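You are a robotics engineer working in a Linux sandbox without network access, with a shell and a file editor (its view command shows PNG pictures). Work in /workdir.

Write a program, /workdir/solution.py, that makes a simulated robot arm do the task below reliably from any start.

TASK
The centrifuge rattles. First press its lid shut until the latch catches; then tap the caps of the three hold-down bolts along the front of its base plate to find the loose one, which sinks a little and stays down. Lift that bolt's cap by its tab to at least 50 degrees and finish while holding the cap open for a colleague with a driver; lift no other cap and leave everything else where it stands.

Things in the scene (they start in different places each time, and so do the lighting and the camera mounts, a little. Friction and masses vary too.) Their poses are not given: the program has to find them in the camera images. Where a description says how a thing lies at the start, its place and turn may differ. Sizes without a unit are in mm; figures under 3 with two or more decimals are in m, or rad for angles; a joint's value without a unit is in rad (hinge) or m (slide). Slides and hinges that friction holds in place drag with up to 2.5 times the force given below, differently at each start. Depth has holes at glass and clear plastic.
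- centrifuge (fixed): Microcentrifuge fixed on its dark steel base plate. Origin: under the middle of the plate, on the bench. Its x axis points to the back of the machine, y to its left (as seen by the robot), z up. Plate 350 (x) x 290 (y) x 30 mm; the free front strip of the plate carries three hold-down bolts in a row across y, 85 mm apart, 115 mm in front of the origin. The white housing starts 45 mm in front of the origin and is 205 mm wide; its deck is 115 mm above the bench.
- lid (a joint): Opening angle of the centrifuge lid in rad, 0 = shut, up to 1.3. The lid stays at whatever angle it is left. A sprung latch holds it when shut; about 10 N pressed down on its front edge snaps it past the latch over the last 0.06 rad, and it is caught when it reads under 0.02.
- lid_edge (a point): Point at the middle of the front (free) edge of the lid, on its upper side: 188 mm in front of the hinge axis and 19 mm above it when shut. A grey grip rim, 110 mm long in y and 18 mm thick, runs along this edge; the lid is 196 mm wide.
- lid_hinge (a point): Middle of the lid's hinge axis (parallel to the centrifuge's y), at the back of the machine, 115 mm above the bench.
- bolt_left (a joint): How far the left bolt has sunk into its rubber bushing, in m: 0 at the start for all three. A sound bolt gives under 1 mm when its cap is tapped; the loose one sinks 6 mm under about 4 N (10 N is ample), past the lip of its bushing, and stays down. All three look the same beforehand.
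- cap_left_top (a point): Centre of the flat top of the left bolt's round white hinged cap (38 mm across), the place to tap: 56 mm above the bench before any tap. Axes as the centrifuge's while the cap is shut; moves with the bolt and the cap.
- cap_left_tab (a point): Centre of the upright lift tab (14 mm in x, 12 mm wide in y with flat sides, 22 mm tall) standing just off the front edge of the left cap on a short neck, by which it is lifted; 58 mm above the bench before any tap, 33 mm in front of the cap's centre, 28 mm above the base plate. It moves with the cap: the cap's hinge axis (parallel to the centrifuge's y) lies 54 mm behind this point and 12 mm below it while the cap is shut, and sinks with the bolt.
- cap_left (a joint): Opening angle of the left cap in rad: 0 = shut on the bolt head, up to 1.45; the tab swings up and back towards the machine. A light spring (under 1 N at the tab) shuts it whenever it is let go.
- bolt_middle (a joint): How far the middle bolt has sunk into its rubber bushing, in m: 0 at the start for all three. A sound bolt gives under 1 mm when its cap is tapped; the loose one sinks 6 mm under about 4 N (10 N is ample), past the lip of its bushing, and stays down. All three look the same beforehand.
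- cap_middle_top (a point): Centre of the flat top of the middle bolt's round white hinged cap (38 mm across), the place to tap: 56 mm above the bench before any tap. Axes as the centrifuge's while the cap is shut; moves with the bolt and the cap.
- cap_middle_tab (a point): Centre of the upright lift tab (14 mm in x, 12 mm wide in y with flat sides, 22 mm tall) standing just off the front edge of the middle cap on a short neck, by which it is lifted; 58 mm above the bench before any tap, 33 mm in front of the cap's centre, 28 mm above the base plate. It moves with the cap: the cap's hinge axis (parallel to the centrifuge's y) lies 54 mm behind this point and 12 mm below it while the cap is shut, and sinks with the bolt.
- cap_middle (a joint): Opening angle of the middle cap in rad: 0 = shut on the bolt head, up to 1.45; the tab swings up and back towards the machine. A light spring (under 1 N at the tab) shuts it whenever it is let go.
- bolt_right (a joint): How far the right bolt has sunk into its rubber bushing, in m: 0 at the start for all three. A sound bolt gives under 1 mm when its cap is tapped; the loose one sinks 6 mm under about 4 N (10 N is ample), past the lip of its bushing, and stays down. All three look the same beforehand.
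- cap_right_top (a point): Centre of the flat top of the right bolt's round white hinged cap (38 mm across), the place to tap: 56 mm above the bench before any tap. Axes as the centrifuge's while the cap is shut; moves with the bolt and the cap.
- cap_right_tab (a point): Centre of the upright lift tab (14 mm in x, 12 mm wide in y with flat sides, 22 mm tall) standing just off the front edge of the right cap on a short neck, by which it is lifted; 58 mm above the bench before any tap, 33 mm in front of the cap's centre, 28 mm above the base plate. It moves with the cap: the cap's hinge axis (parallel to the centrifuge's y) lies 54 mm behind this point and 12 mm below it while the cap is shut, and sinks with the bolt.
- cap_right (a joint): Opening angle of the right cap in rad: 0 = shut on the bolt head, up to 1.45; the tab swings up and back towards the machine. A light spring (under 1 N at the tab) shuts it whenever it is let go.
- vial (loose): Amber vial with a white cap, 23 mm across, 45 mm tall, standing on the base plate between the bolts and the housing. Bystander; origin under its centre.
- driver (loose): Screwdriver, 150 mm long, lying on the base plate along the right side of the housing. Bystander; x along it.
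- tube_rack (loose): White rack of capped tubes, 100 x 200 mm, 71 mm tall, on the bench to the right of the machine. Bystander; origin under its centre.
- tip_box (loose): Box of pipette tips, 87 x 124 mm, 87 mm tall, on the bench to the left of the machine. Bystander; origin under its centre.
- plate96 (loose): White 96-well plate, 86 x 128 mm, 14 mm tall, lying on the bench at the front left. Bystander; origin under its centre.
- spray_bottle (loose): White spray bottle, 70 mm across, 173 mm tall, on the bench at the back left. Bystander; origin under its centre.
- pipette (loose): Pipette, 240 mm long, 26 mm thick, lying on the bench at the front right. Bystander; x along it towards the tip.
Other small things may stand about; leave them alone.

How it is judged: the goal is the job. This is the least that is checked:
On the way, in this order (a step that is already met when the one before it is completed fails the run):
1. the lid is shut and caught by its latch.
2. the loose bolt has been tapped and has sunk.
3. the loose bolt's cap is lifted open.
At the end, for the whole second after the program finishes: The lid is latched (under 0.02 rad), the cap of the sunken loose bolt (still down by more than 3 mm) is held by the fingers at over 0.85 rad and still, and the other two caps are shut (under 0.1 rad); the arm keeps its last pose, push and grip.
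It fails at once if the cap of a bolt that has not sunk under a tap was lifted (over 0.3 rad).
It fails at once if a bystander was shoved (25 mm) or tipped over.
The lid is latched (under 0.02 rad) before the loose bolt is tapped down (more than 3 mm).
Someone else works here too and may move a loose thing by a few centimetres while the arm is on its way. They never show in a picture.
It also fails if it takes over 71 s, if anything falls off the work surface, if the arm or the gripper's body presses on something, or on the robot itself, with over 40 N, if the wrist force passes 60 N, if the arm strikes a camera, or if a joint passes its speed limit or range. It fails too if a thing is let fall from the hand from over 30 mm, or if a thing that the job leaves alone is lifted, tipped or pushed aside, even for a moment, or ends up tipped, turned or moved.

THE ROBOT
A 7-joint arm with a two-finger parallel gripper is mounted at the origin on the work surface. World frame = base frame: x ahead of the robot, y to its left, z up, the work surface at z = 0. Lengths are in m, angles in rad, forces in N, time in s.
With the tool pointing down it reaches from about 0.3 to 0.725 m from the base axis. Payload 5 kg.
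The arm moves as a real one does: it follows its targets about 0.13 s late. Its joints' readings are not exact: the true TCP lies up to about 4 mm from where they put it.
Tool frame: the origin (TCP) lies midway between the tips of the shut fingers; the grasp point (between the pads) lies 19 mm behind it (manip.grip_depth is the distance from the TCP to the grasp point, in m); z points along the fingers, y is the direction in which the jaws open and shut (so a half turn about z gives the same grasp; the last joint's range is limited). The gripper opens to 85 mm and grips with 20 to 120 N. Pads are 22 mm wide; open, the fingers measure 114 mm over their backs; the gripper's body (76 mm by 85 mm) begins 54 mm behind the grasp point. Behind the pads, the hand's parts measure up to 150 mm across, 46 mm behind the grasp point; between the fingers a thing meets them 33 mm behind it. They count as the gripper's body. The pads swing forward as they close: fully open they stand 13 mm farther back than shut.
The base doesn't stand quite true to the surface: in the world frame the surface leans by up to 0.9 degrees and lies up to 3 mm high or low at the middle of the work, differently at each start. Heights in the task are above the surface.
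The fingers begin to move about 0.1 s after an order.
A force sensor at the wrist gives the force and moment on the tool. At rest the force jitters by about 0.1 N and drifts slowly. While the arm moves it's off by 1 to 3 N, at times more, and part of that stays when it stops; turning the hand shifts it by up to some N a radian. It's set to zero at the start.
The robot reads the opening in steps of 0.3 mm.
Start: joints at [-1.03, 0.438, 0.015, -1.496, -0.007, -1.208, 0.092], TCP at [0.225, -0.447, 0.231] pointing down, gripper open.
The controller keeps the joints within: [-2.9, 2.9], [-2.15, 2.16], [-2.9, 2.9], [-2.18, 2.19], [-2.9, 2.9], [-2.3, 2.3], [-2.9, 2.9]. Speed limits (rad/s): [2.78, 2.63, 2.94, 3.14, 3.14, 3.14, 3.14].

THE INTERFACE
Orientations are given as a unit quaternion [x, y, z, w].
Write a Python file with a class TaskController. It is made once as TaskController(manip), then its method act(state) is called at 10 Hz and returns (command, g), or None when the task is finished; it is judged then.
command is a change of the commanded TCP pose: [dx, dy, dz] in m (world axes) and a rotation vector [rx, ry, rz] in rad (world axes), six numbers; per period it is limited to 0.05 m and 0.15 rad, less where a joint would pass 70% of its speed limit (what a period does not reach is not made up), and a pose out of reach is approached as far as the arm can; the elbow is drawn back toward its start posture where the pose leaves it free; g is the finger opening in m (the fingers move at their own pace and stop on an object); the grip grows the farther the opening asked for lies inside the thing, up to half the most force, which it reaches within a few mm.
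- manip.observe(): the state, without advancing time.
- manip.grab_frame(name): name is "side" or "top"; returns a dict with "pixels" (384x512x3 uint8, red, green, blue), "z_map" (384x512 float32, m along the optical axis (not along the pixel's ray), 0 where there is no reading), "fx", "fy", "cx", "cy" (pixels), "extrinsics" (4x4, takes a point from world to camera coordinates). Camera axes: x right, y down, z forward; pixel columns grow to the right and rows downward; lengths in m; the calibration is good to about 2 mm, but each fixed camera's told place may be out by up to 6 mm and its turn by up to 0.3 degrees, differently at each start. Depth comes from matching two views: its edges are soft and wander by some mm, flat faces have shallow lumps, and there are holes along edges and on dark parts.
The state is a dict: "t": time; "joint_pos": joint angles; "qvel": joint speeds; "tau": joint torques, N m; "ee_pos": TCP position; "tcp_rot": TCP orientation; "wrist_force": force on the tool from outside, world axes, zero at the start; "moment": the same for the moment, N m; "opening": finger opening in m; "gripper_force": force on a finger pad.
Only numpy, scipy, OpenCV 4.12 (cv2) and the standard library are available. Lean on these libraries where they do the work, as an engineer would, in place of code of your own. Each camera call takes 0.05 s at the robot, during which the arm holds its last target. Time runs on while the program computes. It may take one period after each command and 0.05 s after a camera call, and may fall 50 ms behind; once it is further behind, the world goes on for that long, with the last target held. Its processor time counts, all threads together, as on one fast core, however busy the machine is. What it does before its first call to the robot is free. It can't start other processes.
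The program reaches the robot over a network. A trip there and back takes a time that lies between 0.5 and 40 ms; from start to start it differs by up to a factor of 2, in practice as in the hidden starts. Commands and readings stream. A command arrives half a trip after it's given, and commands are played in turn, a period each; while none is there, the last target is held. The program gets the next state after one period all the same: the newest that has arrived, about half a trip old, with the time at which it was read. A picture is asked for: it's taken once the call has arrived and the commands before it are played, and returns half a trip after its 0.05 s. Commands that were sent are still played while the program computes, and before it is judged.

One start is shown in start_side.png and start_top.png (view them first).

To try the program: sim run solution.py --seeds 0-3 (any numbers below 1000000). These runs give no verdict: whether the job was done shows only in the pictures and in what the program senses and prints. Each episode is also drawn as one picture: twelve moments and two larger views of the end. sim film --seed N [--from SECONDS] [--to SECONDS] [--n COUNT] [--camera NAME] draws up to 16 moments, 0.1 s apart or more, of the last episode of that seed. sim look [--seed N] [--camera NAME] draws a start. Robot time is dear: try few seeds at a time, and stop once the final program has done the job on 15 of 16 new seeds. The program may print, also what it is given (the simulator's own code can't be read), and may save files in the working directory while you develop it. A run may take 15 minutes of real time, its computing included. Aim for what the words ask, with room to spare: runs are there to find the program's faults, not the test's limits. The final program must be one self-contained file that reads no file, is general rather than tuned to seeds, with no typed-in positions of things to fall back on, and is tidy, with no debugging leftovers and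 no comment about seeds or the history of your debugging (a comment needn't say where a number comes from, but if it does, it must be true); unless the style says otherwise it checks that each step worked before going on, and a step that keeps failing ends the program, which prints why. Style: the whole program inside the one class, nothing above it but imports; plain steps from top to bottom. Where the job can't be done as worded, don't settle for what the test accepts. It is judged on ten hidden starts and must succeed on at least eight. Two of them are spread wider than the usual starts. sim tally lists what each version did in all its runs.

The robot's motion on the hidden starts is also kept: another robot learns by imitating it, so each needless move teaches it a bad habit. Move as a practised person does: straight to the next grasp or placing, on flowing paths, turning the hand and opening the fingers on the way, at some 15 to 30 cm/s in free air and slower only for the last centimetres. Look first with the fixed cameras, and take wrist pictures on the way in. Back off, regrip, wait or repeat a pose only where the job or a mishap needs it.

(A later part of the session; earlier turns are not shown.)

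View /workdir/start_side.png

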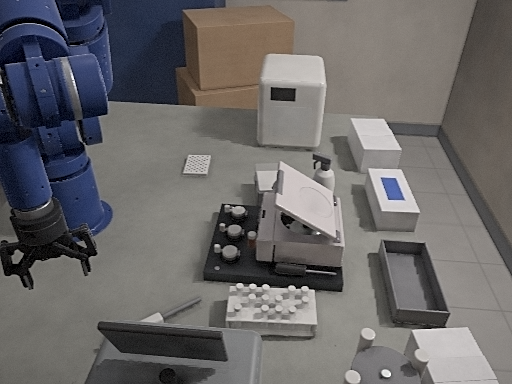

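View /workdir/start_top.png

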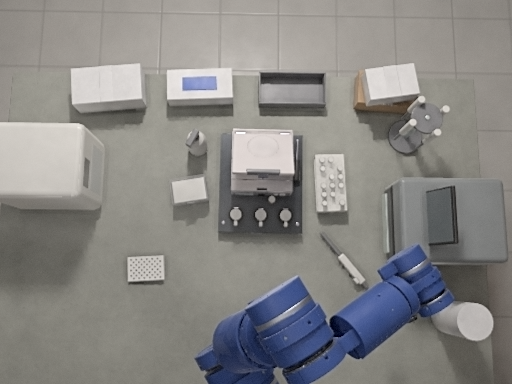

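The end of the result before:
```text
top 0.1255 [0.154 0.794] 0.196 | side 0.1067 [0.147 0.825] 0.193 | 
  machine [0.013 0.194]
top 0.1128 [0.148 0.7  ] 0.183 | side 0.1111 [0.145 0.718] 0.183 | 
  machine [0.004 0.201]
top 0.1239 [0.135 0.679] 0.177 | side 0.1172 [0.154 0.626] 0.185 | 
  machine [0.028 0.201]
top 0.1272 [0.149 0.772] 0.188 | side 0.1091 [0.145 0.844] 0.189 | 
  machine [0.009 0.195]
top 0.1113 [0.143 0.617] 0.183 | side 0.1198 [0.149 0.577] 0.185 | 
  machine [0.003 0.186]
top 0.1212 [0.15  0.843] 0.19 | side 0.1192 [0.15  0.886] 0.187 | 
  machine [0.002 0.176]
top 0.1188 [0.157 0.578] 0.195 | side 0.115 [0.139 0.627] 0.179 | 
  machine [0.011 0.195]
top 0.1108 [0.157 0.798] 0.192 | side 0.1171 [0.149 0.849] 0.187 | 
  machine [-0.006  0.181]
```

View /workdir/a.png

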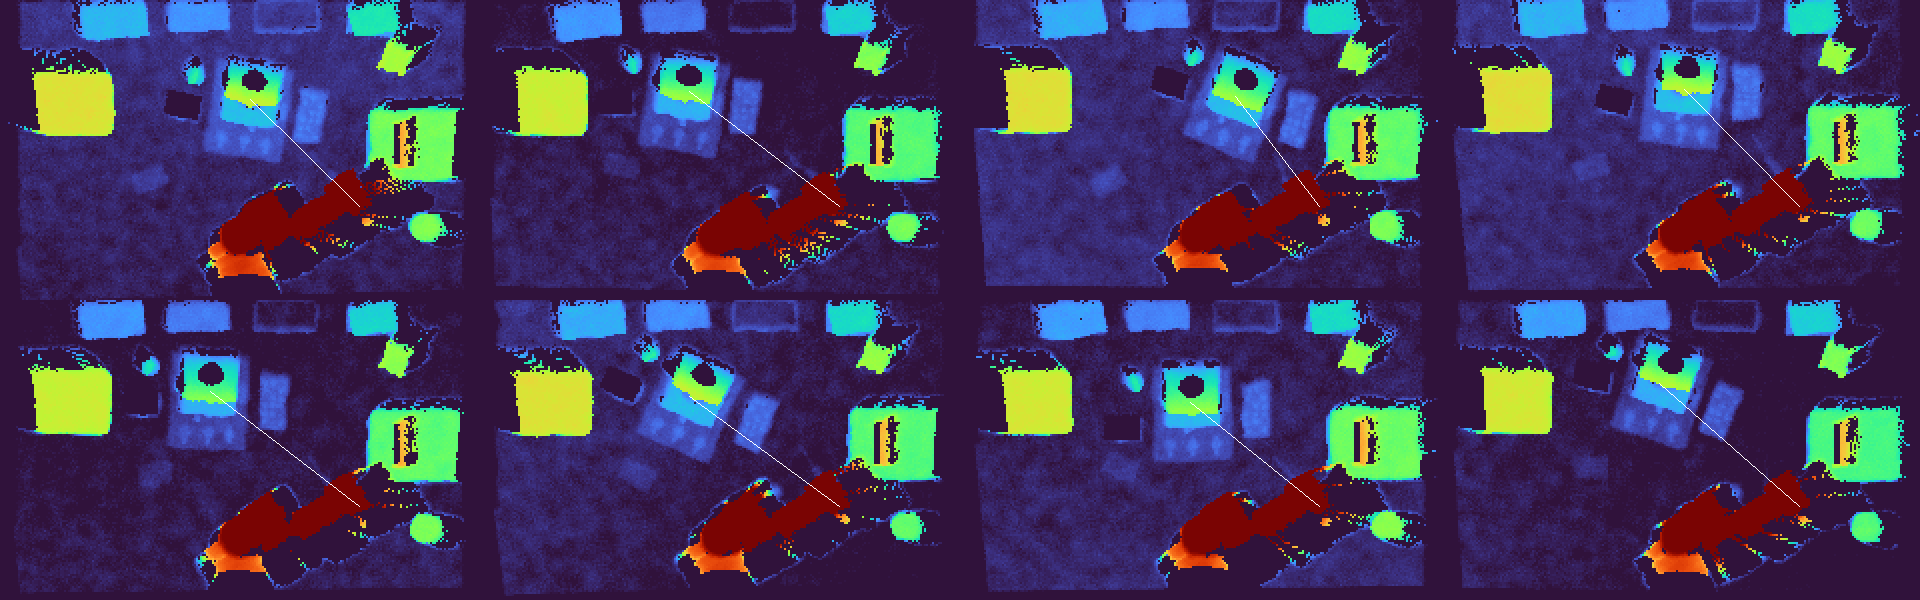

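```bash
cd /workdir; (cat <<'E'
import numpy as np,cv2,pickle,time
from scipy.spatial.transform import Rotation as Rot, Slerp
from scipy.optimize import least_squares
E
sed -n '2,8p' view.py; sed -n '3,21p' per.py | sed '/__main__/,$d'; cat <<'E'
class TaskController:
    def __init__(s,m): s.m=m;s.gen=s.run();s.log=[];s.fr=[];s.ph='';s.g=0
    def act(s,st):
        s.st=st;r=next(s.gen,None);s.log.append((s.ph,st,s.p.copy(),s.R.as_quat(),s.g))
        if r is None: pickle.dump((s.log,s.fr,s.info),open('/workdir/data/ex.pkl','wb'))
        return r
    def snap(s): s.fr.append((s.ph,s.m.observe(),{n:s.m.grab_frame(n) for n in('side','top')}))
    def to(s,p,R):
        c=np.r_[p-s.p,(R*s.R.inv()).as_rotvec()];s.p=np.array(p);s.R=R;return c,s.g
    def move(s,p,R,T):
        p0=s.p;sl=Slerp([0,1],Rot.concatenate([s.R,R]));n=int(T*10)
        for i in range(1,n+1):
            u=.5-.5*np.cos(np.pi*i/n);yield s.to(p0+(p-p0)*u,sl(u))
    def hold(s,n):
        for _ in range(n): yield s.to(s.p,s.R)
    def press(s,F,step,mx):
        f0=s.st['wrist_force'][2]
        for _ in range(int(mx/step)):
            if s.st['wrist_force'][2]-f0>F:break
            yield s.to(s.p-[0,0,step],s.R)
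        yield from s.hold(4);s.snap()
    def run(s):
        s.p=s.st['ee_pos'].copy();s.R=Rot.from_quat(s.st['tcp_rot']);s.snap();fr=s.fr[0][2]
        b=coarse(fr['top']);Y=Rot.from_euler('z',b[3]);R=Y.as_matrix();o=np.array([b[1],b[2],0])+R[:,0]*.115
        W=lambda *p:o+R@np.array(p);H=lambda t:Y*Rot.from_euler('y',-t)*Rot.from_euler('x',np.pi)
        P,ok=cloud(fr['side']);Q=(P[ok]-o)@R;L=Q[(abs(Q[:,1])<.08)&(Q[:,0]>-.035)&(Q[:,0]<.16)&(Q[:,2]>.165)]
        th=least_squares(lambda a:(L[:,0]-.148)*np.sin(a[0])+(L[:,2]-.115)*np.cos(a[0])-.019,[.8],loss='cauchy',f_scale=.003).x[0]
        s.info=(o,b[3],th);print(s.info)
        arc=lambda a:W(.148-.165*np.cos(a)+.022*np.sin(a)-.011*np.sin(a),0,.115+.165*np.sin(a)+.022*np.cos(a))
        s.ph='go';yield from s.move(arc(th+.25)+[0,0,.03],H(.25),3.5);yield from s.hold(3);s.snap()
        yield from s.move(arc(th+.2),H(.25),.6)
        s.ph='arc'
        for a in np.linspace(th+.2,.11,30): yield s.to(arc(a),H(.25*(a-.11)/(th+.09)))
        yield from s.hold(4);s.snap()
        s.ph='latch';yield from s.press(20,.0007,.035)
        s.ph='up';yield from s.move(s.p+[0,0,.02],s.R,.6);yield from s.move(W(-.115,.085,.15),s.R,1.2)
        for y in(.085,0,-.085):
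            s.ph='over';yield from s.move(W(-.113,y,s.p[2]),s.R,.8);yield from s.move(W(-.113,y,.066),s.R,.8);yield from s.hold(3)
            s.ph='tap';yield from s.press(8,.0007,.025)
            s.ph='up';yield from s.move(s.p+[0,0,.035],s.R,.6)
        s.ph='tilt';yield from s.move(W(-.165,0,.095),H(.8),2.5);yield from s.hold(4);s.snap()
        s.g=.035;yield from s.hold(8);s.snap()
E
) > ex.py; sim run ex.py --seeds 1; python3 - <<'E'
import pickle,numpy as np
np.set_printoptions(precision=1,suppress=True,linewidth=200)
log,fr,info=pickle.load(open('data/ex.pkl','rb'))
for ph,st,p,q,g in log: print(ph,round(st['t'],2),p*1000,(st['ee_pos']-p)*1000,st['wrist_force'],round(st['opening']*1000,1))
print(log[-1][1]['joint_pos'].round(3).tolist())
E
```

```text
seed 1: ran (32.07 s, 0.07 s of it while the program computed)
  peaks (forces smoothed over 0.04 s; joint_speed as a share of its limit): {'wrist_N': 23.45, 'joint_speed': 0.41}
  printed:
    (array([0.60788083, 0.13599509, 0.        ]), np.float64(-0.13962634015954636), np.float64(0.7282530921417013))
seed 1 drawn, picture: /workdir/pics/film_9_1.png
1 run
go 0.0 [ 225.3 -445.2  230.9] [-0.9 -1.2 -0.1] [0. 0. 0.] 85.3
go 0.3 [ 228.  -441.8  231.3] [-3.6 -4.6 -0.5] [-0.1 -0.1 -0. ] 85.3
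go 0.4 [ 232.5 -436.   231.9] [ -8.1 -10.3  -1.1] [-0.1 -0.1 -0.3] 75.5
go 0.5 [ 238.7 -428.1  232.8] [-12.7 -17.2  -0.7] [-0.1 -0.1  0.5] 61.4
go 0.6 [ 246.6 -418.   233.9] [-17.1 -22.3  -1.1] [ 0.  -0.3 -0.2] 46.6
go 0.7 [ 256.1 -405.8  235.3] [-21.5 -26.4  -1.8] [-0.1 -0.2 -1. ] 31.0
go 0.8 [ 267.2 -391.6  236.8] [-25.4 -31.1  -2.1] [-0.5 -0.5 -0. ] 14.8
go 0.9 [ 279.7 -375.6  238.6] [-28.  -35.2  -2.7] [-0.1  0.3  0.1] 0.6
go 1.0 [ 293.6 -357.8  240.6] [-30.3 -39.   -3.4] [-0.  -0.3  0.9] 0.0
go 1.1 [ 308.7 -338.4  242.7] [-33.3 -42.9  -3.8] [-0.8 -0.  -0.2] 0.0
go 1.2 [ 325.  -317.6  245. ] [-36.3 -46.7  -4.1] [-0.1  0.1 -0.3] 0.0
go 1.3 [ 342.2 -295.6  247.5] [-38.8 -49.8  -4.5] [-0.4  0.1  1.4] 0.0
go 1.4 [ 360.3 -272.4  250. ] [-40.6 -52.1  -4.8] [ 0.7  0.3 -0.3] 0.0
go 1.5 [ 379.1 -248.3  252.7] [-42.  -53.7  -5.1] [ 0.2  0.4 -0.4] 0.0
go 1.6 [ 398.5 -223.5  255.4] [-43.7 -55.7  -5.2] [-0.5  1.6 -1. ] 0.0
go 1.7 [ 418.3 -198.2  258.2] [-45.1 -57.3  -5.3] [-0.7 -0.2 -0.4] 0.0
go 1.8 [ 438.3 -172.6  261. ] [-46.1 -58.3  -5.3] [-0.7  1.3  1.1] 0.0
go 1.9 [ 458.4 -146.9  263.9] [-47.3 -58.7  -5.6] [0.9 0.7 1.3] 0.0
go 2.0 [ 478.4 -121.2  266.7] [-50.4 -57.9  -7.5] [ 0.1  0.9 -0.7] 0.0
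go 2.1 [498.1 -95.9 269.5] [-51.  -57.6  -5.7] [ 0.2  1.  -0. ] 0.0
go 2.2 [517.5 -71.1 272.3] [-49.4 -57.1  -2.9] [ 1.2  1.5 -0.8] 0.0
go 2.3 [536.3 -47.  274.9] [-47.4 -55.9  -2.1] [1.3 1.3 0.5] 0.0
go 2.4 [554.4 -23.9 277.5] [-44.4 -54.   -1.9] [0.6 0.2 1.3] 0.0
go 2.5 [571.7  -1.8 279.9] [-42.3 -51.5  -1.6] [0.8 1.6 0.2] 0.0
go 2.6 [587.9  19.  282.2] [-40.4 -48.5  -1.1] [-0.1  1.7  0.5] 0.0
go 2.7 [603.1  38.4 284.4] [-38.1 -45.2  -0.6] [0.4 0.3 1. ] 0.0
go 2.8 [616.9  56.2 286.3] [-35.5 -41.5  -0.2] [0.2 0.9 1.2] 0.0
go 2.9 [629.5  72.2 288.1] [-32.6 -37.4   0.3] [-0.2  1.6  0.2] 0.0
go 3.0 [640.5  86.4 289.7] [-29.4 -33.    0.9] [-0.4  0.9  0. ] 0.0
go 3.1 [650.1  98.6 291. ] [-26.  -28.3   1.4] [ 0.2  1.1 -0.1] 0.0
go 3.2 [657.9 108.7 292.1] [-22.4 -23.3   1.9] [ 1.3  1.3 -0.5] 0.0
go 3.3 [664.2 116.6 293. ] [-18.6 -18.1   2.5] [0.1 1.5 0. ] 0.0
go 3.4 [668.6 122.3 293.6] [-14.6 -12.8   3. ] [0.6 0.9 0.6] 0.0
go 3.5 [671.3 125.8 294. ] [-10.5  -7.3   3.5] [ 0.4  1.8 -0.4] 0.0
go 3.6 [672.2 127.  294.2] [-6.4 -2.7  3.8] [ 0.5  1.2 -0.4] 0.0
go 3.7 [672.2 127.  294.2] [-2.4  2.2  2.8] [ 0.4  1.1 -0.3] 0.0
go 3.8 [672.2 127.  294.2] [-0.7  5.5  0.9] [ 0.6  2.2 -0.2] 0.0
go 3.9 [672.2 127.  294.2] [0.1 2.8 0.6] [-0.3  1.8  0.2] 0.0
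go 4.0 [671.8 127.  291.9] [ 1.  -1.1  3.6] [0.1 1.3 0.1] 0.0
go 4.23 [670.5 127.2 285.7] [ 2.  -0.7  9.4] [ 0.4  1.1 -0. ] 0.0
go 4.33 [668.7 127.4 277.2] [ 2.8 -0.4 16.9] [0.1 1.7 0.4] 0.0
go 4.43 [667.  127.7 268.7] [ 5.3 -0.9 22.4] [0.7 1.2 1.2] 0.0
go 4.53 [665.7 127.9 262.5] [ 4.2 -1.7 19.6] [0.7 1.4 0.5] 0.0
go 4.63 [665.2 127.9 260.3] [ 1.8 -1.6 12. ] [1.2 1.3 0.2] 0.0
arc 4.73 [665.2 127.9 260.3] [ 0.2 -0.9  4.8] [0.5 1.5 0.3] 0.0
arc 4.83 [661.4 128.5 257.9] [ 3.5 -1.1  3.6] [0.4 1.5 0.4] 0.0
arc 4.93 [657.6 129.  255.5] [ 7.2 -1.4  5.1] [0.4 1.2 0.6] 0.0
arc 5.03 [654.  129.5 252.9] [ 9.3 -1.2  6.7] [0.5 1.1 1. ] 0.0
arc 5.13 [650.4 130.  250.2] [ 9.6 -1.1  6.9] [0.9 1.5 0.7] 0.0
arc 5.23 [646.8 130.5 247.4] [ 9.8 -0.9  7.1] [0.7 2.2 0.3] 0.0
arc 5.33 [643.4 131.  244.5] [10.2 -0.6  7.8] [0.1 1.4 0.3] 0.0
arc 5.43 [640.  131.5 241.5] [ 9.8 -0.7  8.3] [0.4 0.9 0. ] 0.0
arc 5.53 [636.8 131.9 238.4] [ 9.3 -0.8  8.2] [3.1 2.1 1.1] 0.0
arc 5.63 [633.6 132.4 235.2] [ 8.5 -0.9  7.9] [2.7 2.2 0.8] 0.0
arc 5.73 [630.5 132.8 231.9] [ 7.9 -1.1  8. ] [2.3 2.1 1. ] 0.0
arc 5.83 [627.6 133.2 228.5] [ 7.5 -1.3  8.3] [2.6 1.4 0.9] 0.0
arc 5.93 [624.7 133.6 225. ] [ 7.2 -1.3  8.5] [2.5 1.6 0.6] 0.0
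arc 6.03 [621.9 134.  221.5] [ 6.9 -1.3  8.7] [2.5 0.8 1.3] 0.0
arc 6.13 [619.3 134.4 217.8] [ 6.6 -1.2  8.9] [2.7 1.6 0.5] 0.0
arc 6.23 [616.7 134.8 214.1] [ 6.3 -1.2  9.1] [2.1 1.9 0.8] 0.0
arc 6.33 [614.3 135.1 210.3] [ 6.  -1.2  9.2] [2.  1.5 0.4] 0.0
arc 6.43 [611.9 135.4 206.4] [ 5.8 -1.1  9.4] [2.7 1.9 1.1] 0.0
arc 6.53 [609.7 135.7 202.4] [ 5.5 -1.1  9.6] [2.6 1.5 0.8] 0.0
arc 6.63 [607.6 136.  198.4] [ 5.2 -1.   9.8] [2.7 1.3 1.1] 0.0
arc 6.73 [605.6 136.3 194.3] [ 5.  -1.   9.9] [2.  0.8 1.4] 0.0
arc 6.83 [603.8 136.6 190.1] [ 4.7 -0.9 10.1] [2.2 1.9 0.1] 0.0
arc 6.93 [602.  136.8 185.9] [ 4.4 -0.9 10.2] [2.  1.8 0.9] 0.0
arc 7.03 [600.4 137.  181.6] [ 4.1 -0.8 10.4] [2.6 1.4 0.9] 0.0
arc 7.13 [598.9 137.3 177.3] [ 3.8 -0.7 10.5] [1.7 1.4 1.6] 0.0
arc 7.23 [597.5 137.5 172.9] [ 3.3 -0.5 10.6] [1.9 0.1 0.7] 0.0
arc 7.33 [596.2 137.6 168.5] [ 2.7 -0.2 10.5] [1.4 0.2 1.4] -0.0
arc 7.43 [595.1 137.8 164. ] [ 1.8  0.3 10.2] [1.5 0.7 1.5] -0.0
arc 7.53 [594.1 137.9 159.5] [0.7 0.7 9.8] [1.3 0.8 1. ] -0.0
arc 7.63 [593.2 138.1 155. ] [-0.6  0.8  9.3] [1.4 1.7 0.9] 0.0
arc 7.73 [593.2 138.1 155. ] [-1.4  0.3  5.1] [-0.6  2.4  2.3] 0.0
arc 7.83 [593.2 138.1 155. ] [-0.9 -0.8  1.5] [-0.6  2.2  2. ] 0.0
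arc 7.93 [593.2 138.1 155. ] [-0.7 -1.2 -0.7] [-0.4  1.2  1.5] 0.0
arc 8.03 [593.2 138.1 155. ] [-0.5 -0.8 -0.7] [0.7 1.1 0.1] 0.0
latch 8.13 [593.2 138.1 154.3] [-0.2 -0.3  0.3] [0.8 1.3 0.3] 0.0
latch 8.37 [593.2 138.1 153.6] [ 0.3 -2.1  1.5] [0.4 1.  0.4] 0.0
latch 8.47 [593.2 138.1 152.9] [ 0.3 -2.4  2.3] [0.6 1.  0.1] 0.0
latch 8.57 [593.2 138.1 152.2] [ 0.  -2.2  3. ] [0.4 1.2 0. ] 0.0
latch 8.67 [593.2 138.1 151.5] [-0.4 -1.5  3.7] [0.3 1.4 0.3] 0.0
latch 8.77 [593.2 138.1 150.8] [-0.9 -1.2  3.4] [1.4 1.1 1.3] 0.0
latch 8.87 [593.2 138.1 150.1] [-0.5 -0.8  2.9] [-0.8  0.7  1.7] -0.0
latch 8.97 [593.2 138.1 149.4] [ 0.1 -0.5  2.7] [-0.8  0.8  1.5] -0.0
latch 9.07 [593.2 138.1 148.7] [ 0.7 -0.3  2.9] [-0.7  0.9  1.5] -0.0
latch 9.17 [593.2 138.1 148. ] [ 1.1 -0.1  3.1] [-0.7  0.5  1.6] -0.0
latch 9.27 [593.2 138.1 147.3] [ 1.5 -0.   3.3] [-0.5  1.   1.6] -0.0
latch 9.37 [593.2 138.1 146.6] [1.4 0.  3.1] [0.8 1.3 1.5] -0.0
latch 9.47 [593.2 138.1 145.9] [ 0.9 -0.   2.6] [1.8 1.8 1. ] 0.0
latch 9.57 [593.2 138.1 145.2] [ 0.6 -0.1  2.4] [1.8 1.9 1.4] 0.0
latch 9.67 [593.2 138.1 144.5] [ 0.4 -0.1  2.3] [1.6 2.2 1.4] 0.0
latch 9.77 [593.2 138.1 143.8] [ 0.3 -0.1  2.2] [1.2 2.5 1.8] 0.0
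latch 9.87 [593.2 138.1 143.1] [ 0.1 -0.1  2.2] [0.7 2.5 1.5] 0.0
latch 9.97 [593.2 138.1 142.4] [ 0.  -0.2  2.1] [-0.1  2.7  1.6] 0.0
latch 10.07 [593.2 138.1 141.7] [-0.  -0.2  2.2] [-1.2  3.4  6.1] 0.0
latch 10.17 [593.2 138.1 141. ] [-0.1 -0.2  2.5] [-2.6  3.4  9.2] 0.0
latch 10.27 [593.2 138.1 140.3] [-0.1 -0.2  2.7] [-3.9  3.7 14.8] 0.0
latch 10.37 [593.2 138.1 140.3] [-0.1 -0.1  2.4] [-5.9  3.9 20.4] 0.0
latch 10.47 [593.2 138.1 140.3] [-0.3 -0.1  1.6] [-4.5  3.8 13.1] 0.0
latch 10.57 [593.2 138.1 140.3] [-0.3 -0.1  0.8] [-0.9  2.2  1.9] 0.0
latch 10.67 [593.2 138.1 140.3] [-0.1 -0.4  0.3] [0.3 2.4 1.3] 0.0
up 10.77 [593.2 138.1 141.6] [-0.1 -0.7 -1.1] [0.9 1.6 0.4] 0.0
up 10.99 [593.2 138.1 145.3] [-0.2 -0.6 -4.8] [1.3 1.1 0.2] 0.0
up 11.09 [593.2 138.1 150.3] [-0.3 -0.5 -9.8] [1.  1.  0.2] 0.0
up 11.19 [593.2 138.1 155.3] [ -0.5  -0.6 -14.7] [ 1.3  1.4 -0.1] 0.0
up 11.29 [593.2 138.1 158.9] [ -2.1  -1.1 -16.2] [ 0.6  1.1 -0.5] 0.0
up 11.39 [593.2 138.1 160.3] [ -1.   -1.3 -11.4] [ 1.2  1.1 -0.6] 0.0
up 11.49 [591.7 139.7 160.1] [ 1.6 -3.1 -4.2] [ 0.9  1.  -0.1] 0.0
up 11.59 [587.4 144.6 159.6] [ 6.5 -8.   0.6] [0.6 1.  0.3] 0.0
up 11.69 [580.4 152.4 158.8] [ 13.3 -14.6   2.7] [ 0.5  0.6 -0.7] 0.0
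up 11.79 [571.4 162.6 157.7] [ 19.2 -20.2   4. ] [1.7 1.  0.3] 0.0
up 11.89 [560.8 174.4 156.5] [ 21.5 -23.4   3.1] [0.9 1.8 0.5] 0.0
up 11.99 [549.5 187.1 155.1] [ 23.8 -26.7   3. ] [ 1.3  0.3 -0.3] 0.0
up 12.09 [538.2 199.8 153.8] [ 25.5 -29.    3.9] [ 1.5  1.1 -0.7] 0.0
up 12.19 [527.7 211.6 152.6] [ 25.3 -28.5   4.2] [0.2 1.8 0.7] 0.0
up 12.29 [518.6 221.8 151.5] [ 23.  -25.7   3.8] [0.9 1.1 0.5] 0.0
up 12.39 [511.7 229.6 150.7] [ 19.1 -21.2   3.2] [ 1.1  0.9 -0. ] 0.0
up 12.49 [507.3 234.5 150.2] [ 14.1 -15.6   2.6] [-0.   1.5  0.6] 0.0
up 12.59 [505.8 236.2 150. ] [ 8.  -8.8  1.8] [0.9 2.3 0.1] 0.0
over 12.69 [505.9 236.2 150. ] [ 2.8 -3.1  1.1] [0.  1.7 0.6] 0.0
over 12.79 [506.1 236.1 150. ] [ 0.3 -0.4  0.7] [0.1 1.4 0.1] 0.0
over 12.89 [506.4 236.1 150. ] [-0.3 -0.3  0.7] [ 0.9  1.1 -0.1] 0.0
over 12.99 [506.8 236.  150. ] [-0.6 -0.6  0.7] [0.9 1.1 0.1] 0.0
over 13.09 [507.2 236.  150. ] [-0.9 -0.8  0.7] [ 0.8  1.4 -0.1] 0.0
over 13.19 [507.5 235.9 150. ] [-1.2 -1.   0.8] [ 0.5  1.2 -0.1] 0.0
over 13.29 [507.7 235.9 150. ] [-1.4 -1.2  0.8] [0.6 1.3 0.1] 0.0
over 13.39 [507.8 235.9 150. ] [-0.8 -1.1  1.2] [ 0.5  1.4 -0.1] 0.0
over 13.49 [507.8 235.9 146.8] [ 0.8 -0.5  5.5] [0.5 1.4 0.3] 0.0
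over 13.59 [507.8 235.9 137.7] [ 1.4 -0.2 14.9] [0.9 1.1 0.4] 0.0
over 13.69 [507.8 235.9 124.1] [ 0.6 -0.2 26.5] [0.  0.8 0.1] 0.0
over 13.79 [507.8 235.9 108. ] [ 3.7  1.7 36.7] [1.5 1.4 0.7] 0.0
over 13.89 [507.8 235.9  91.9] [ 2.8  1.2 39.5] [0.6 0.4 0.1] 0.0
over 13.99 [507.8 235.9  78.3] [ 1.   0.2 36.5] [1.2 1.  0.2] 0.0
over 14.09 [507.8 235.9  69.2] [ 0.7  0.1 29.2] [1.  1.6 0.2] 0.0
over 14.19 [507.8 235.9  66. ] [ 0.2  0.1 17.6] [1.8 0.8 1. ] 0.0
over 14.29 [507.8 235.9  66. ] [-0.5 -0.2  6.3] [ 0.3  1.7 -0.1] 0.0
over 14.39 [507.8 235.9  66. ] [-0.9 -0.4  0.7] [ 0.3  1.1 -0.4] 0.0
over 14.49 [507.8 235.9  66. ] [-0.2 -0.2  0.1] [ 0.4  1.4 -0.1] 0.0
tap 14.59 [507.8 235.9  65.3] [ 0.1 -0.3  0.8] [ 0.5  1.4 -0.2] 0.0
tap 14.69 [507.8 235.9  64.6] [ 0.2 -0.4  1.6] [ 0.5  1.3 -0.3] 0.0
tap 14.79 [507.8 235.9  63.9] [ 0.5 -0.4  2.3] [ 0.6  1.2 -0. ] 0.0
tap 14.89 [507.8 235.9  63.2] [ 1.  -0.3  3.1] [ 0.6  1.4 -0.2] 0.0
tap 14.99 [507.8 235.9  62.5] [ 1.4 -0.2  3.8] [0.8 1.3 0.3] 0.0
tap 15.09 [507.8 235.9  61.8] [ 0.7 -0.2  3.5] [0.4 0.9 0.4] 0.0
tap 15.19 [507.8 235.9  61.1] [ 0.3 -0.4  2.7] [ 0.4  1.  -0.2] 0.0
tap 15.29 [507.8 235.9  60.4] [ 0.1 -0.4  2.2] [ 0.5  1.3 -0.2] 0.0
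tap 15.39 [507.8 235.9  59.7] [ 0.2 -0.3  2.1] [ 0.6  1.1 -0. ] 0.0
tap 15.49 [507.8 235.9  59. ] [ 0.3 -0.2  2.3] [0.7 1.1 0. ] 0.0
tap 15.59 [507.8 235.9  58.3] [ 0.5 -0.2  2.4] [ 0.5  1.1 -0.3] 0.0
tap 15.69 [507.8 235.9  57.6] [ 0.  -0.4  2.1] [ 0.6  1.2 -0.3] 0.0
tap 15.79 [507.8 235.9  56.9] [-0.1 -0.5  2. ] [ 0.5  1.4 -0.2] 0.0
tap 15.89 [507.8 235.9  56.2] [-0.  -0.4  2.1] [ 0.2  1.3 -0.4] 0.0
tap 15.99 [507.8 235.9  55.5] [ 0.1 -0.3  2.1] [ 0.3  1.1 -0.1] 0.0
tap 16.09 [507.8 235.9  54.8] [ 0.2 -0.3  2.2] [ 0.  1. -0.] 0.0
tap 16.19 [507.8 235.9  54.1] [ 0.3 -0.2  2.3] [-1.3  1.5  4.3] 0.0
tap 16.29 [507.8 235.9  54.1] [ 0.3 -0.2  1.8] [-2.9  1.5  9.7] 0.0
tap 16.39 [507.8 235.9  54.1] [ 0.2 -0.1  1.5] [-5.1  1.8 16.3] 0.0
tap 16.49 [507.8 235.9  54.1] [ 0.2 -0.1  1.3] [-5.6  1.8 18.9] 0.0
tap 16.59 [507.8 235.9  54.1] [ 0.2 -0.1  1.3] [-5.3  1.7 18.2] 0.0
up 16.69 [507.8 235.9  56.4] [ 0.2 -0.1 -1. ] [-5.   1.7 18.1] 0.0
up 16.93 [507.8 235.9  62.8] [ 0.2 -0.1 -7.4] [-4.7  1.8 17.4] 0.0
up 17.02 [507.8 235.9  71.6] [  0.2  -0.1 -16.1] [-4.2  1.5 17.4] 0.0
up 17.12 [507.8 235.9  80.3] [ -0.2  -0.3 -24.5] [7.5 4.3 6.9] 0.0
up 17.23 [507.8 235.9  86.8] [ -4.4  -2.7 -26.8] [ 0.   1.5 -1.7] 0.0
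up 17.32 [507.8 235.9  89.1] [ -3.5  -2.4 -18.3] [ 0.4  0.8 -1.4] 0.0
over 17.43 [507.4 232.7  89.1] [ 0.4  2.4 -6.1] [0.4 1.  0. ] 0.0
over 17.52 [506.1 223.6  89.1] [ 2.8 12.1  0.3] [1.  1.2 0.6] 0.0
over 17.62 [504.2 209.9  89.1] [ 4.7 25.9  1.6] [0.4 2.  0. ] 0.0
over 17.73 [501.9 193.8  89.1] [ 4.2 37.2  1. ] [1.6 3.9 0.1] 0.0
over 17.82 [499.6 177.7  89.1] [ 2.8 40.2 -0.5] [ 0.9  2.5 -0.4] 0.0
over 17.93 [497.7 164.   89.1] [ 3.4 35.5 -0. ] [ 0.9  1.8 -0.1] 0.0
over 18.02 [496.4 154.9  89.1] [ 3.9 26.6  1.1] [ 0.9  1.4 -0.1] 0.0
over 18.12 [496.  151.7  89.1] [ 2.8 15.1  1.5] [0.8 0.7 0.5] 0.0
over 18.23 [496.  151.7  88.2] [1.3 4.9 2.2] [0.2 0.5 0.5] 0.0
over 18.32 [496.  151.7  85.7] [ 0.6 -0.1  4.4] [0.7 0.8 0.2] 0.0
over 18.43 [496.  151.7  82. ] [ 0.8 -0.5  7.7] [0.3 1.2 0.2] 0.0
over 18.52 [496.  151.7  77.5] [ 1.8 -0.1 11.8] [0.3 1.4 0.4] 0.0
over 18.62 [496.  151.7  73.1] [ 2.6 -0.1 14.8] [0.5 1.  0.3] 0.0
over 18.73 [496.  151.7  69.4] [ 2.2 -0.7 13.6] [0.8 0.5 0.3] 0.0
over 18.82 [496.  151.7  66.9] [ 1.1 -1.4  9.6] [0.8 1.2 0.2] 0.0
over 18.93 [496.  151.7  66. ] [ 0.3 -1.7  5.1] [0.7 1.1 0.2] 0.0
over 19.02 [496.  151.7  66. ] [-0.  -1.2  1.9] [0.5 1.  0.1] 0.0
over 19.12 [496.  151.7  66. ] [-0.  -0.7  0.6] [ 0.4  0.7 -0.3] 0.0
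over 19.23 [496.  151.7  66. ] [ 0.1 -0.4  0.6] [0.7 0.9 0.1] 0.0
tap 19.32 [496.  151.7  65.3] [ 0.1 -0.4  1.3] [0.7 0.9 0.1] 0.0
tap 19.43 [496.  151.7  64.6] [ 0.1 -0.4  2. ] [0.8 0.9 0.1] 0.0
tap 19.52 [496.  151.7  63.9] [ 0.4 -0.2  2.7] [0.7 0.6 0.2] 0.0
tap 19.62 [496.  151.7  63.2] [ 0.5 -0.2  2.7] [0.5 0.9 0.2] 0.0
tap 19.73 [496.  151.7  62.5] [ 0.4 -0.2  2.3] [ 0.3  1.1 -0. ] 0.0
tap 19.82 [496.  151.7  61.8] [ 0.5 -0.2  2.2] [0.6 0.8 0.1] 0.0
tap 19.93 [496.  151.7  61.1] [ 0.  -0.4  2. ] [ 0.5  0.9 -0.4] 0.0
tap 20.02 [496.  151.7  60.4] [-0.1 -0.4  2. ] [ 0.5  1.1 -0.2] 0.0
tap 20.12 [496.  151.7  59.7] [ 0.1 -0.3  2.2] [0.3 1.2 0.1] 0.0
tap 20.23 [496.  151.7  59. ] [ 0.3 -0.3  2.2] [0.6 1.4 0.2] 0.0
tap 20.32 [496.  151.7  58.3] [ 0.4 -0.2  2.3] [ 0.5  1.1 -0.1] 0.0
tap 20.43 [496.  151.7  57.6] [ 0.2 -0.3  2.2] [ 1.   1.5 -0.5] 0.0
tap 20.52 [496.  151.7  56.9] [-0.2 -0.5  2. ] [ 0.8  1.2 -0. ] 0.0
tap 20.62 [496.  151.7  56.2] [-0.  -0.4  2.1] [ 0.7  0.6 -0. ] 0.0
tap 20.73 [496.  151.7  55.5] [ 0.2 -0.3  2.2] [0.5 0.7 0.4] 0.0
tap 20.82 [496.  151.7  54.8] [ 0.3 -0.3  2.2] [0.5 0.8 0.4] 0.0
tap 20.93 [496.  151.7  54.1] [ 0.3 -0.2  2.3] [-1.4  1.2  6.4] 0.0
tap 21.02 [496.  151.7  54.1] [ 0.2 -0.2  1.8] [-1.8  2.8 14.3] 0.0
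tap 21.12 [496.  151.7  54.1] [ 0.2 -0.2  1.4] [-3.7  3.  21.2] 0.0
tap 21.23 [496.  151.7  54.1] [ 0.2 -0.2  1.3] [-4.2  3.1 23. ] 0.0
tap 21.32 [496.  151.7  54.1] [ 0.2 -0.2  1.3] [-4.   3.  22.8] 0.0
up 21.43 [496.  151.7  56.4] [ 0.2 -0.2 -1. ] [-3.8  3.  22.6] 0.0
up 21.66 [496.  151.7  62.8] [ 0.2 -0.2 -7.4] [-3.6  3.1 22.1] 0.0
up 21.76 [496.  151.7  71.6] [  0.2  -0.2 -16.1] [-3.4  3.2 22.1] 0.0
up 21.86 [496.  151.7  80.3] [ -0.2  -0.4 -24.4] [8.2 3.9 7.6] 0.0
up 21.96 [496.  151.7  86.8] [ -4.9  -2.2 -26.4] [-0.1  1.  -1.2] 0.0
up 22.06 [496.  151.7  89.1] [ -3.8  -1.9 -18. ] [ 1.1  0.9 -0.2] 0.0
over 22.16 [495.5 148.5  89.1] [ 0.3  2.7 -6.2] [1.1 1.6 0.3] 0.0
over 22.26 [494.2 139.4  89.1] [ 2.8 12.3  0.1] [1.6 1.2 0.7] 0.0
over 22.36 [492.3 125.7  89.1] [ 4.4 26.3  1.2] [0.6 1.7 0.1] 0.0
over 22.46 [490.1 109.6  89.1] [ 5.9 37.5  1.2] [1.8 2.  0.1] 0.0
over 22.56 [487.8  93.5  89.1] [ 3.5 39.1  0.2] [1.  1.9 0.2] 0.0
over 22.66 [485.9  79.9  89.1] [ 3.6 34.9  0.2] [0.9 0.5 0.5] 0.0
over 22.76 [484.6  70.8  89.1] [ 3.1 26.7  1. ] [0.8 0.7 0.8] 0.0
over 22.86 [484.2  67.5  89.1] [ 2.  15.2  1.3] [1.4 1.6 0.7] 0.0
over 22.96 [484.2  67.5  88.2] [0.7 4.7 2. ] [0.8 1.2 0.7] 0.0
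over 23.06 [484.2  67.5  85.7] [ 0.2 -0.3  4.2] [0.2 1.3 0.1] 0.0
over 23.16 [484.2  67.5  82. ] [ 0.5 -0.7  7.6] [0.6 1.3 0.3] 0.0
over 23.26 [484.2  67.5  77.5] [ 1.6 -0.4 11.7] [0.8 1.5 0.1] 0.0
over 23.36 [484.2  67.5  73.1] [ 2.4 -0.2 14.6] [0.4 1.3 0.8] 0.0
over 23.46 [484.2  67.5  69.4] [ 2.  -0.2 13.5] [0.6 1.5 0.5] 0.0
over 23.56 [484.2  67.5  66.9] [ 0.8 -0.5  9.5] [ 0.3  1.6 -0.2] 0.0
over 23.66 [484.2  67.5  66. ] [ 0.  -0.8  5.1] [ 0.4  1.  -0.1] 0.0
over 23.76 [484.2  67.5  66. ] [-0.2 -1.6  1.9] [0.8 1.2 0. ] 0.0
over 23.86 [484.2  67.5  66. ] [-0.  -1.7  0.7] [0.6 1.2 0.1] 0.0
over 23.96 [484.2  67.5  66. ] [ 0.2 -1.2  0.6] [ 1.   1.3 -0.2] 0.0
tap 24.06 [484.2  67.5  65.3] [ 0.1 -0.6  1.3] [ 0.7  1.3 -0.3] 0.0
tap 24.16 [484.2  67.5  64.6] [ 0.1 -0.2  2. ] [0.4 1.1 0.1] 0.0
tap 24.26 [484.2  67.5  63.9] [0.5 0.1 2.6] [0.6 1.2 0.3] 0.0
tap 24.36 [484.2  67.5  63.2] [0.6 0.2 2.7] [ 0.6  1.  -0. ] 0.0
tap 24.46 [484.2  67.5  62.5] [ 0.6 -0.2  2.4] [0.5 1.2 0.1] 0.0
tap 24.56 [484.2  67.5  61.8] [ 0.1 -0.8  2.1] [ 0.5  1.3 -0.2] 0.0
tap 24.66 [484.2  67.5  61.1] [-0.2 -0.8  2. ] [ 0.7  1.4 -0.2] 0.0
tap 24.76 [484.2  67.5  60.4] [ 0.1 -0.6  2.1] [ 0.9  1.6 -0. ] 0.0
tap 24.86 [484.2  67.5  59.7] [ 0.3 -0.4  2.2] [0.8 1.1 0.3] 0.0
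tap 24.96 [484.2  67.5  59. ] [ 0.5 -0.3  2.3] [1.  1.4 0.1] 0.0
tap 25.06 [484.2  67.5  58.3] [ 0.1 -0.2  2.1] [ 0.7  1.4 -0.1] 0.0
tap 25.16 [484.2  67.5  57.6] [-0.2 -0.2  2. ] [1.  1.4 0.1] 0.0
tap 25.26 [484.2  67.5  56.9] [-0. -0.  2.] [0.9 1.4 0.4] 0.0
tap 25.36 [484.2  67.5  56.2] [0.2 0.1 2.1] [0.8 1.6 0. ] 0.0
tap 25.46 [484.2  67.5  55.5] [ 0.4 -0.1  2.2] [0.7 1.4 0.2] 0.0
tap 25.56 [484.2  67.5  54.8] [ 0.3 -0.7  2.3] [ 0.9  1.3 -0.1] 0.0
tap 25.66 [484.2  67.5  54.8] [ 0.1 -0.7  1.6] [0.3 1.9 8.6] 0.0
tap 25.76 [484.2  67.5  54.8] [ 0.2 -0.7  1.1] [-0.5  0.9  8.8] 0.0
tap 25.86 [484.2  67.5  54.8] [ 0.2 -0.7  0.8] [-0.3  0.6  7.5] 0.0
tap 25.96 [484.2  67.5  54.8] [ 0.2 -0.7  0.7] [-0.2 -0.   7.3] 0.0
up 26.06 [484.2  67.5  57.1] [ 0.2 -0.6 -1.6] [ 0.3 -0.7  7. ] 0.0
up 26.29 [484.2  67.5  63.5] [ 0.2 -0.6 -8. ] [ 0.2 -0.6  6.8] 0.0
up 26.39 [484.2  67.5  72.3] [  0.1  -0.8 -16.7] [1.4 3.  5.9] 0.0
up 26.49 [484.2  67.5  81. ] [ -1.4  -1.  -24.9] [ 1.1  1.7 -1.5] 0.0
up 26.59 [484.2  67.5  87.5] [ -5.8  -1.7 -25.2] [-0.3  1.9 -1.6] 0.0
up 26.69 [484.2  67.5  89.8] [ -2.8  -0.8 -15.4] [-0.1  1.   0.5] 0.0
tilt 26.79 [484.   67.9  89.8] [ 0.6 -0.3 -4.4] [0.4 1.4 0.7] 0.0
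tilt 26.89 [483.5  69.   89.9] [ 1.8 -1.1  0.5] [0.5 1.4 0.5] 0.0
tilt 26.99 [482.8  70.8  90. ] [ 2.4 -2.5  1. ] [ 0.8  1.4 -0.3] 0.0
tilt 27.09 [481.7  73.2  90.1] [ 2.8 -4.1  0.8] [ 0.6  1.2 -0. ] 0.0
tilt 27.19 [480.4  76.3  90.3] [ 3.2 -5.9 -0.2] [ 0.8  1.1 -0.2] 0.0
tilt 27.29 [478.8  79.9  90.5] [ 2.8 -7.8 -0.4] [ 0.5  1.2 -0.4] 0.0
tilt 27.39 [477.   84.1  90.7] [ 3.6 -9.  -0. ] [0.6 1.7 0.2] 0.0
tilt 27.49 [474.9  88.8  91. ] [  4.5 -10.2   0.1] [0.4 0.8 0.1] 0.0
tilt 27.59 [472.8  93.8  91.3] [  5.  -11.3   0. ] [0.8 1.2 0.2] 0.0
tilt 27.69 [470.4  99.1  91.6] [  5.4 -12.2   0.1] [0.8 0.9 0.5] 0.0
tilt 27.79 [468.  104.7  91.9] [  5.8 -12.8   0.2] [-0.  1.  1.] 0.0
tilt 27.89 [465.6 110.4  92.2] [  6.2 -13.1   0.7] [ 0.5  1.4 -0.4] 0.0
tilt 27.99 [463.1 116.1  92.6] [  7.6 -12.3   3.6] [0.7 1.4 0.4] 0.0
tilt 28.09 [460.6 121.8  92.9] [  8.1 -11.5   5.1] [0.9 1.5 0.7] 0.0
tilt 28.19 [458.2 127.4  93.2] [  8.  -11.4   5. ] [0.2 1.5 0.5] 0.0
tilt 28.29 [455.9 132.7  93.5] [  7.  -11.    4.2] [0.5 0.7 0.5] 0.0
tilt 28.39 [453.7 137.7  93.8] [  6.2 -10.4   3.7] [0.4 0.5 0.6] 0.0
tilt 28.49 [451.7 142.4  94.1] [ 5.3 -9.5  3.1] [0.9 1.2 1. ] 0.0
tilt 28.59 [449.9 146.6  94.3] [ 4.5 -8.4  2.7] [-0.1  1.2  0.9] 0.0
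tilt 28.69 [448.3 150.2  94.5] [ 4.2 -6.6  2.5] [-0.3  1.3  0.3] 0.0
tilt 28.79 [446.9 153.3  94.7] [ 3.7 -4.7  2.4] [0.2 1.5 1.1] 0.0
tilt 28.89 [445.9 155.7  94.8] [ 3.1 -3.1  2.4] [-0.3  1.6  0.7] 0.0
tilt 28.99 [445.1 157.5  94.9] [ 3.2 -2.7  3.6] [-0.2  1.6  0.7] 0.0
tilt 29.09 [444.6 158.6  95. ] [ 4.  -3.3  6. ] [-0.1  1.2  0.3] 0.0
tilt 29.19 [444.5 159.   95. ] [ 4.  -2.5  7.1] [-0.5  1.5  0.5] 0.0
tilt 29.29 [444.5 159.   95. ] [ 3.1 -0.6  6.6] [-0.9  1.2  0.6] 0.0
tilt 29.39 [444.5 159.   95. ] [2.3 0.5 5.5] [-0.5  1.5  0.9] 0.0
tilt 29.49 [444.5 159.   95. ] [1.3 1.  3.5] [-0.5  1.5  0.7] 0.0
tilt 29.59 [444.5 159.   95. ] [0.8 0.9 2.2] [0.1 1.4 0.8] 0.0
tilt 29.69 [444.5 159.   95. ] [0.6 0.7 1.6] [-0.2  1.5  0.6] 0.0
tilt 29.93 [444.5 159.   95. ] [0.3 1.  0.9] [-0.4  1.2  0.8] 0.0
tilt 30.02 [444.5 159.   95. ] [0.2 1.1 0.8] [-0.5  1.2  0.8] 10.9
tilt 30.12 [444.5 159.   95. ] [0.2 1.1 0.7] [-0.4  1.4  0.9] 25.7
tilt 30.23 [444.5 159.   95. ] [0.2 1.1 0.7] [-0.3  1.2  0.8] 34.8
tilt 30.32 [444.5 159.   95. ] [0.2 0.9 0.7] [-0.5  1.4  0.6] 35.1
tilt 30.43 [444.5 159.   95. ] [0.4 0.4 0.6] [-0.   1.4  0.7] 35.1
tilt 30.52 [444.5 159.   95. ] [0.5 0.2 0.6] [-0.2  1.7  0.7] 35.1
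tilt 30.62 [444.5 159.   95. ] [0.5 0.2 0.6] [-0.2  1.7  0.7] 35.1
[1.385, 0.913, -0.657, -2.178, 0.884, 0.288, 0.275]
```

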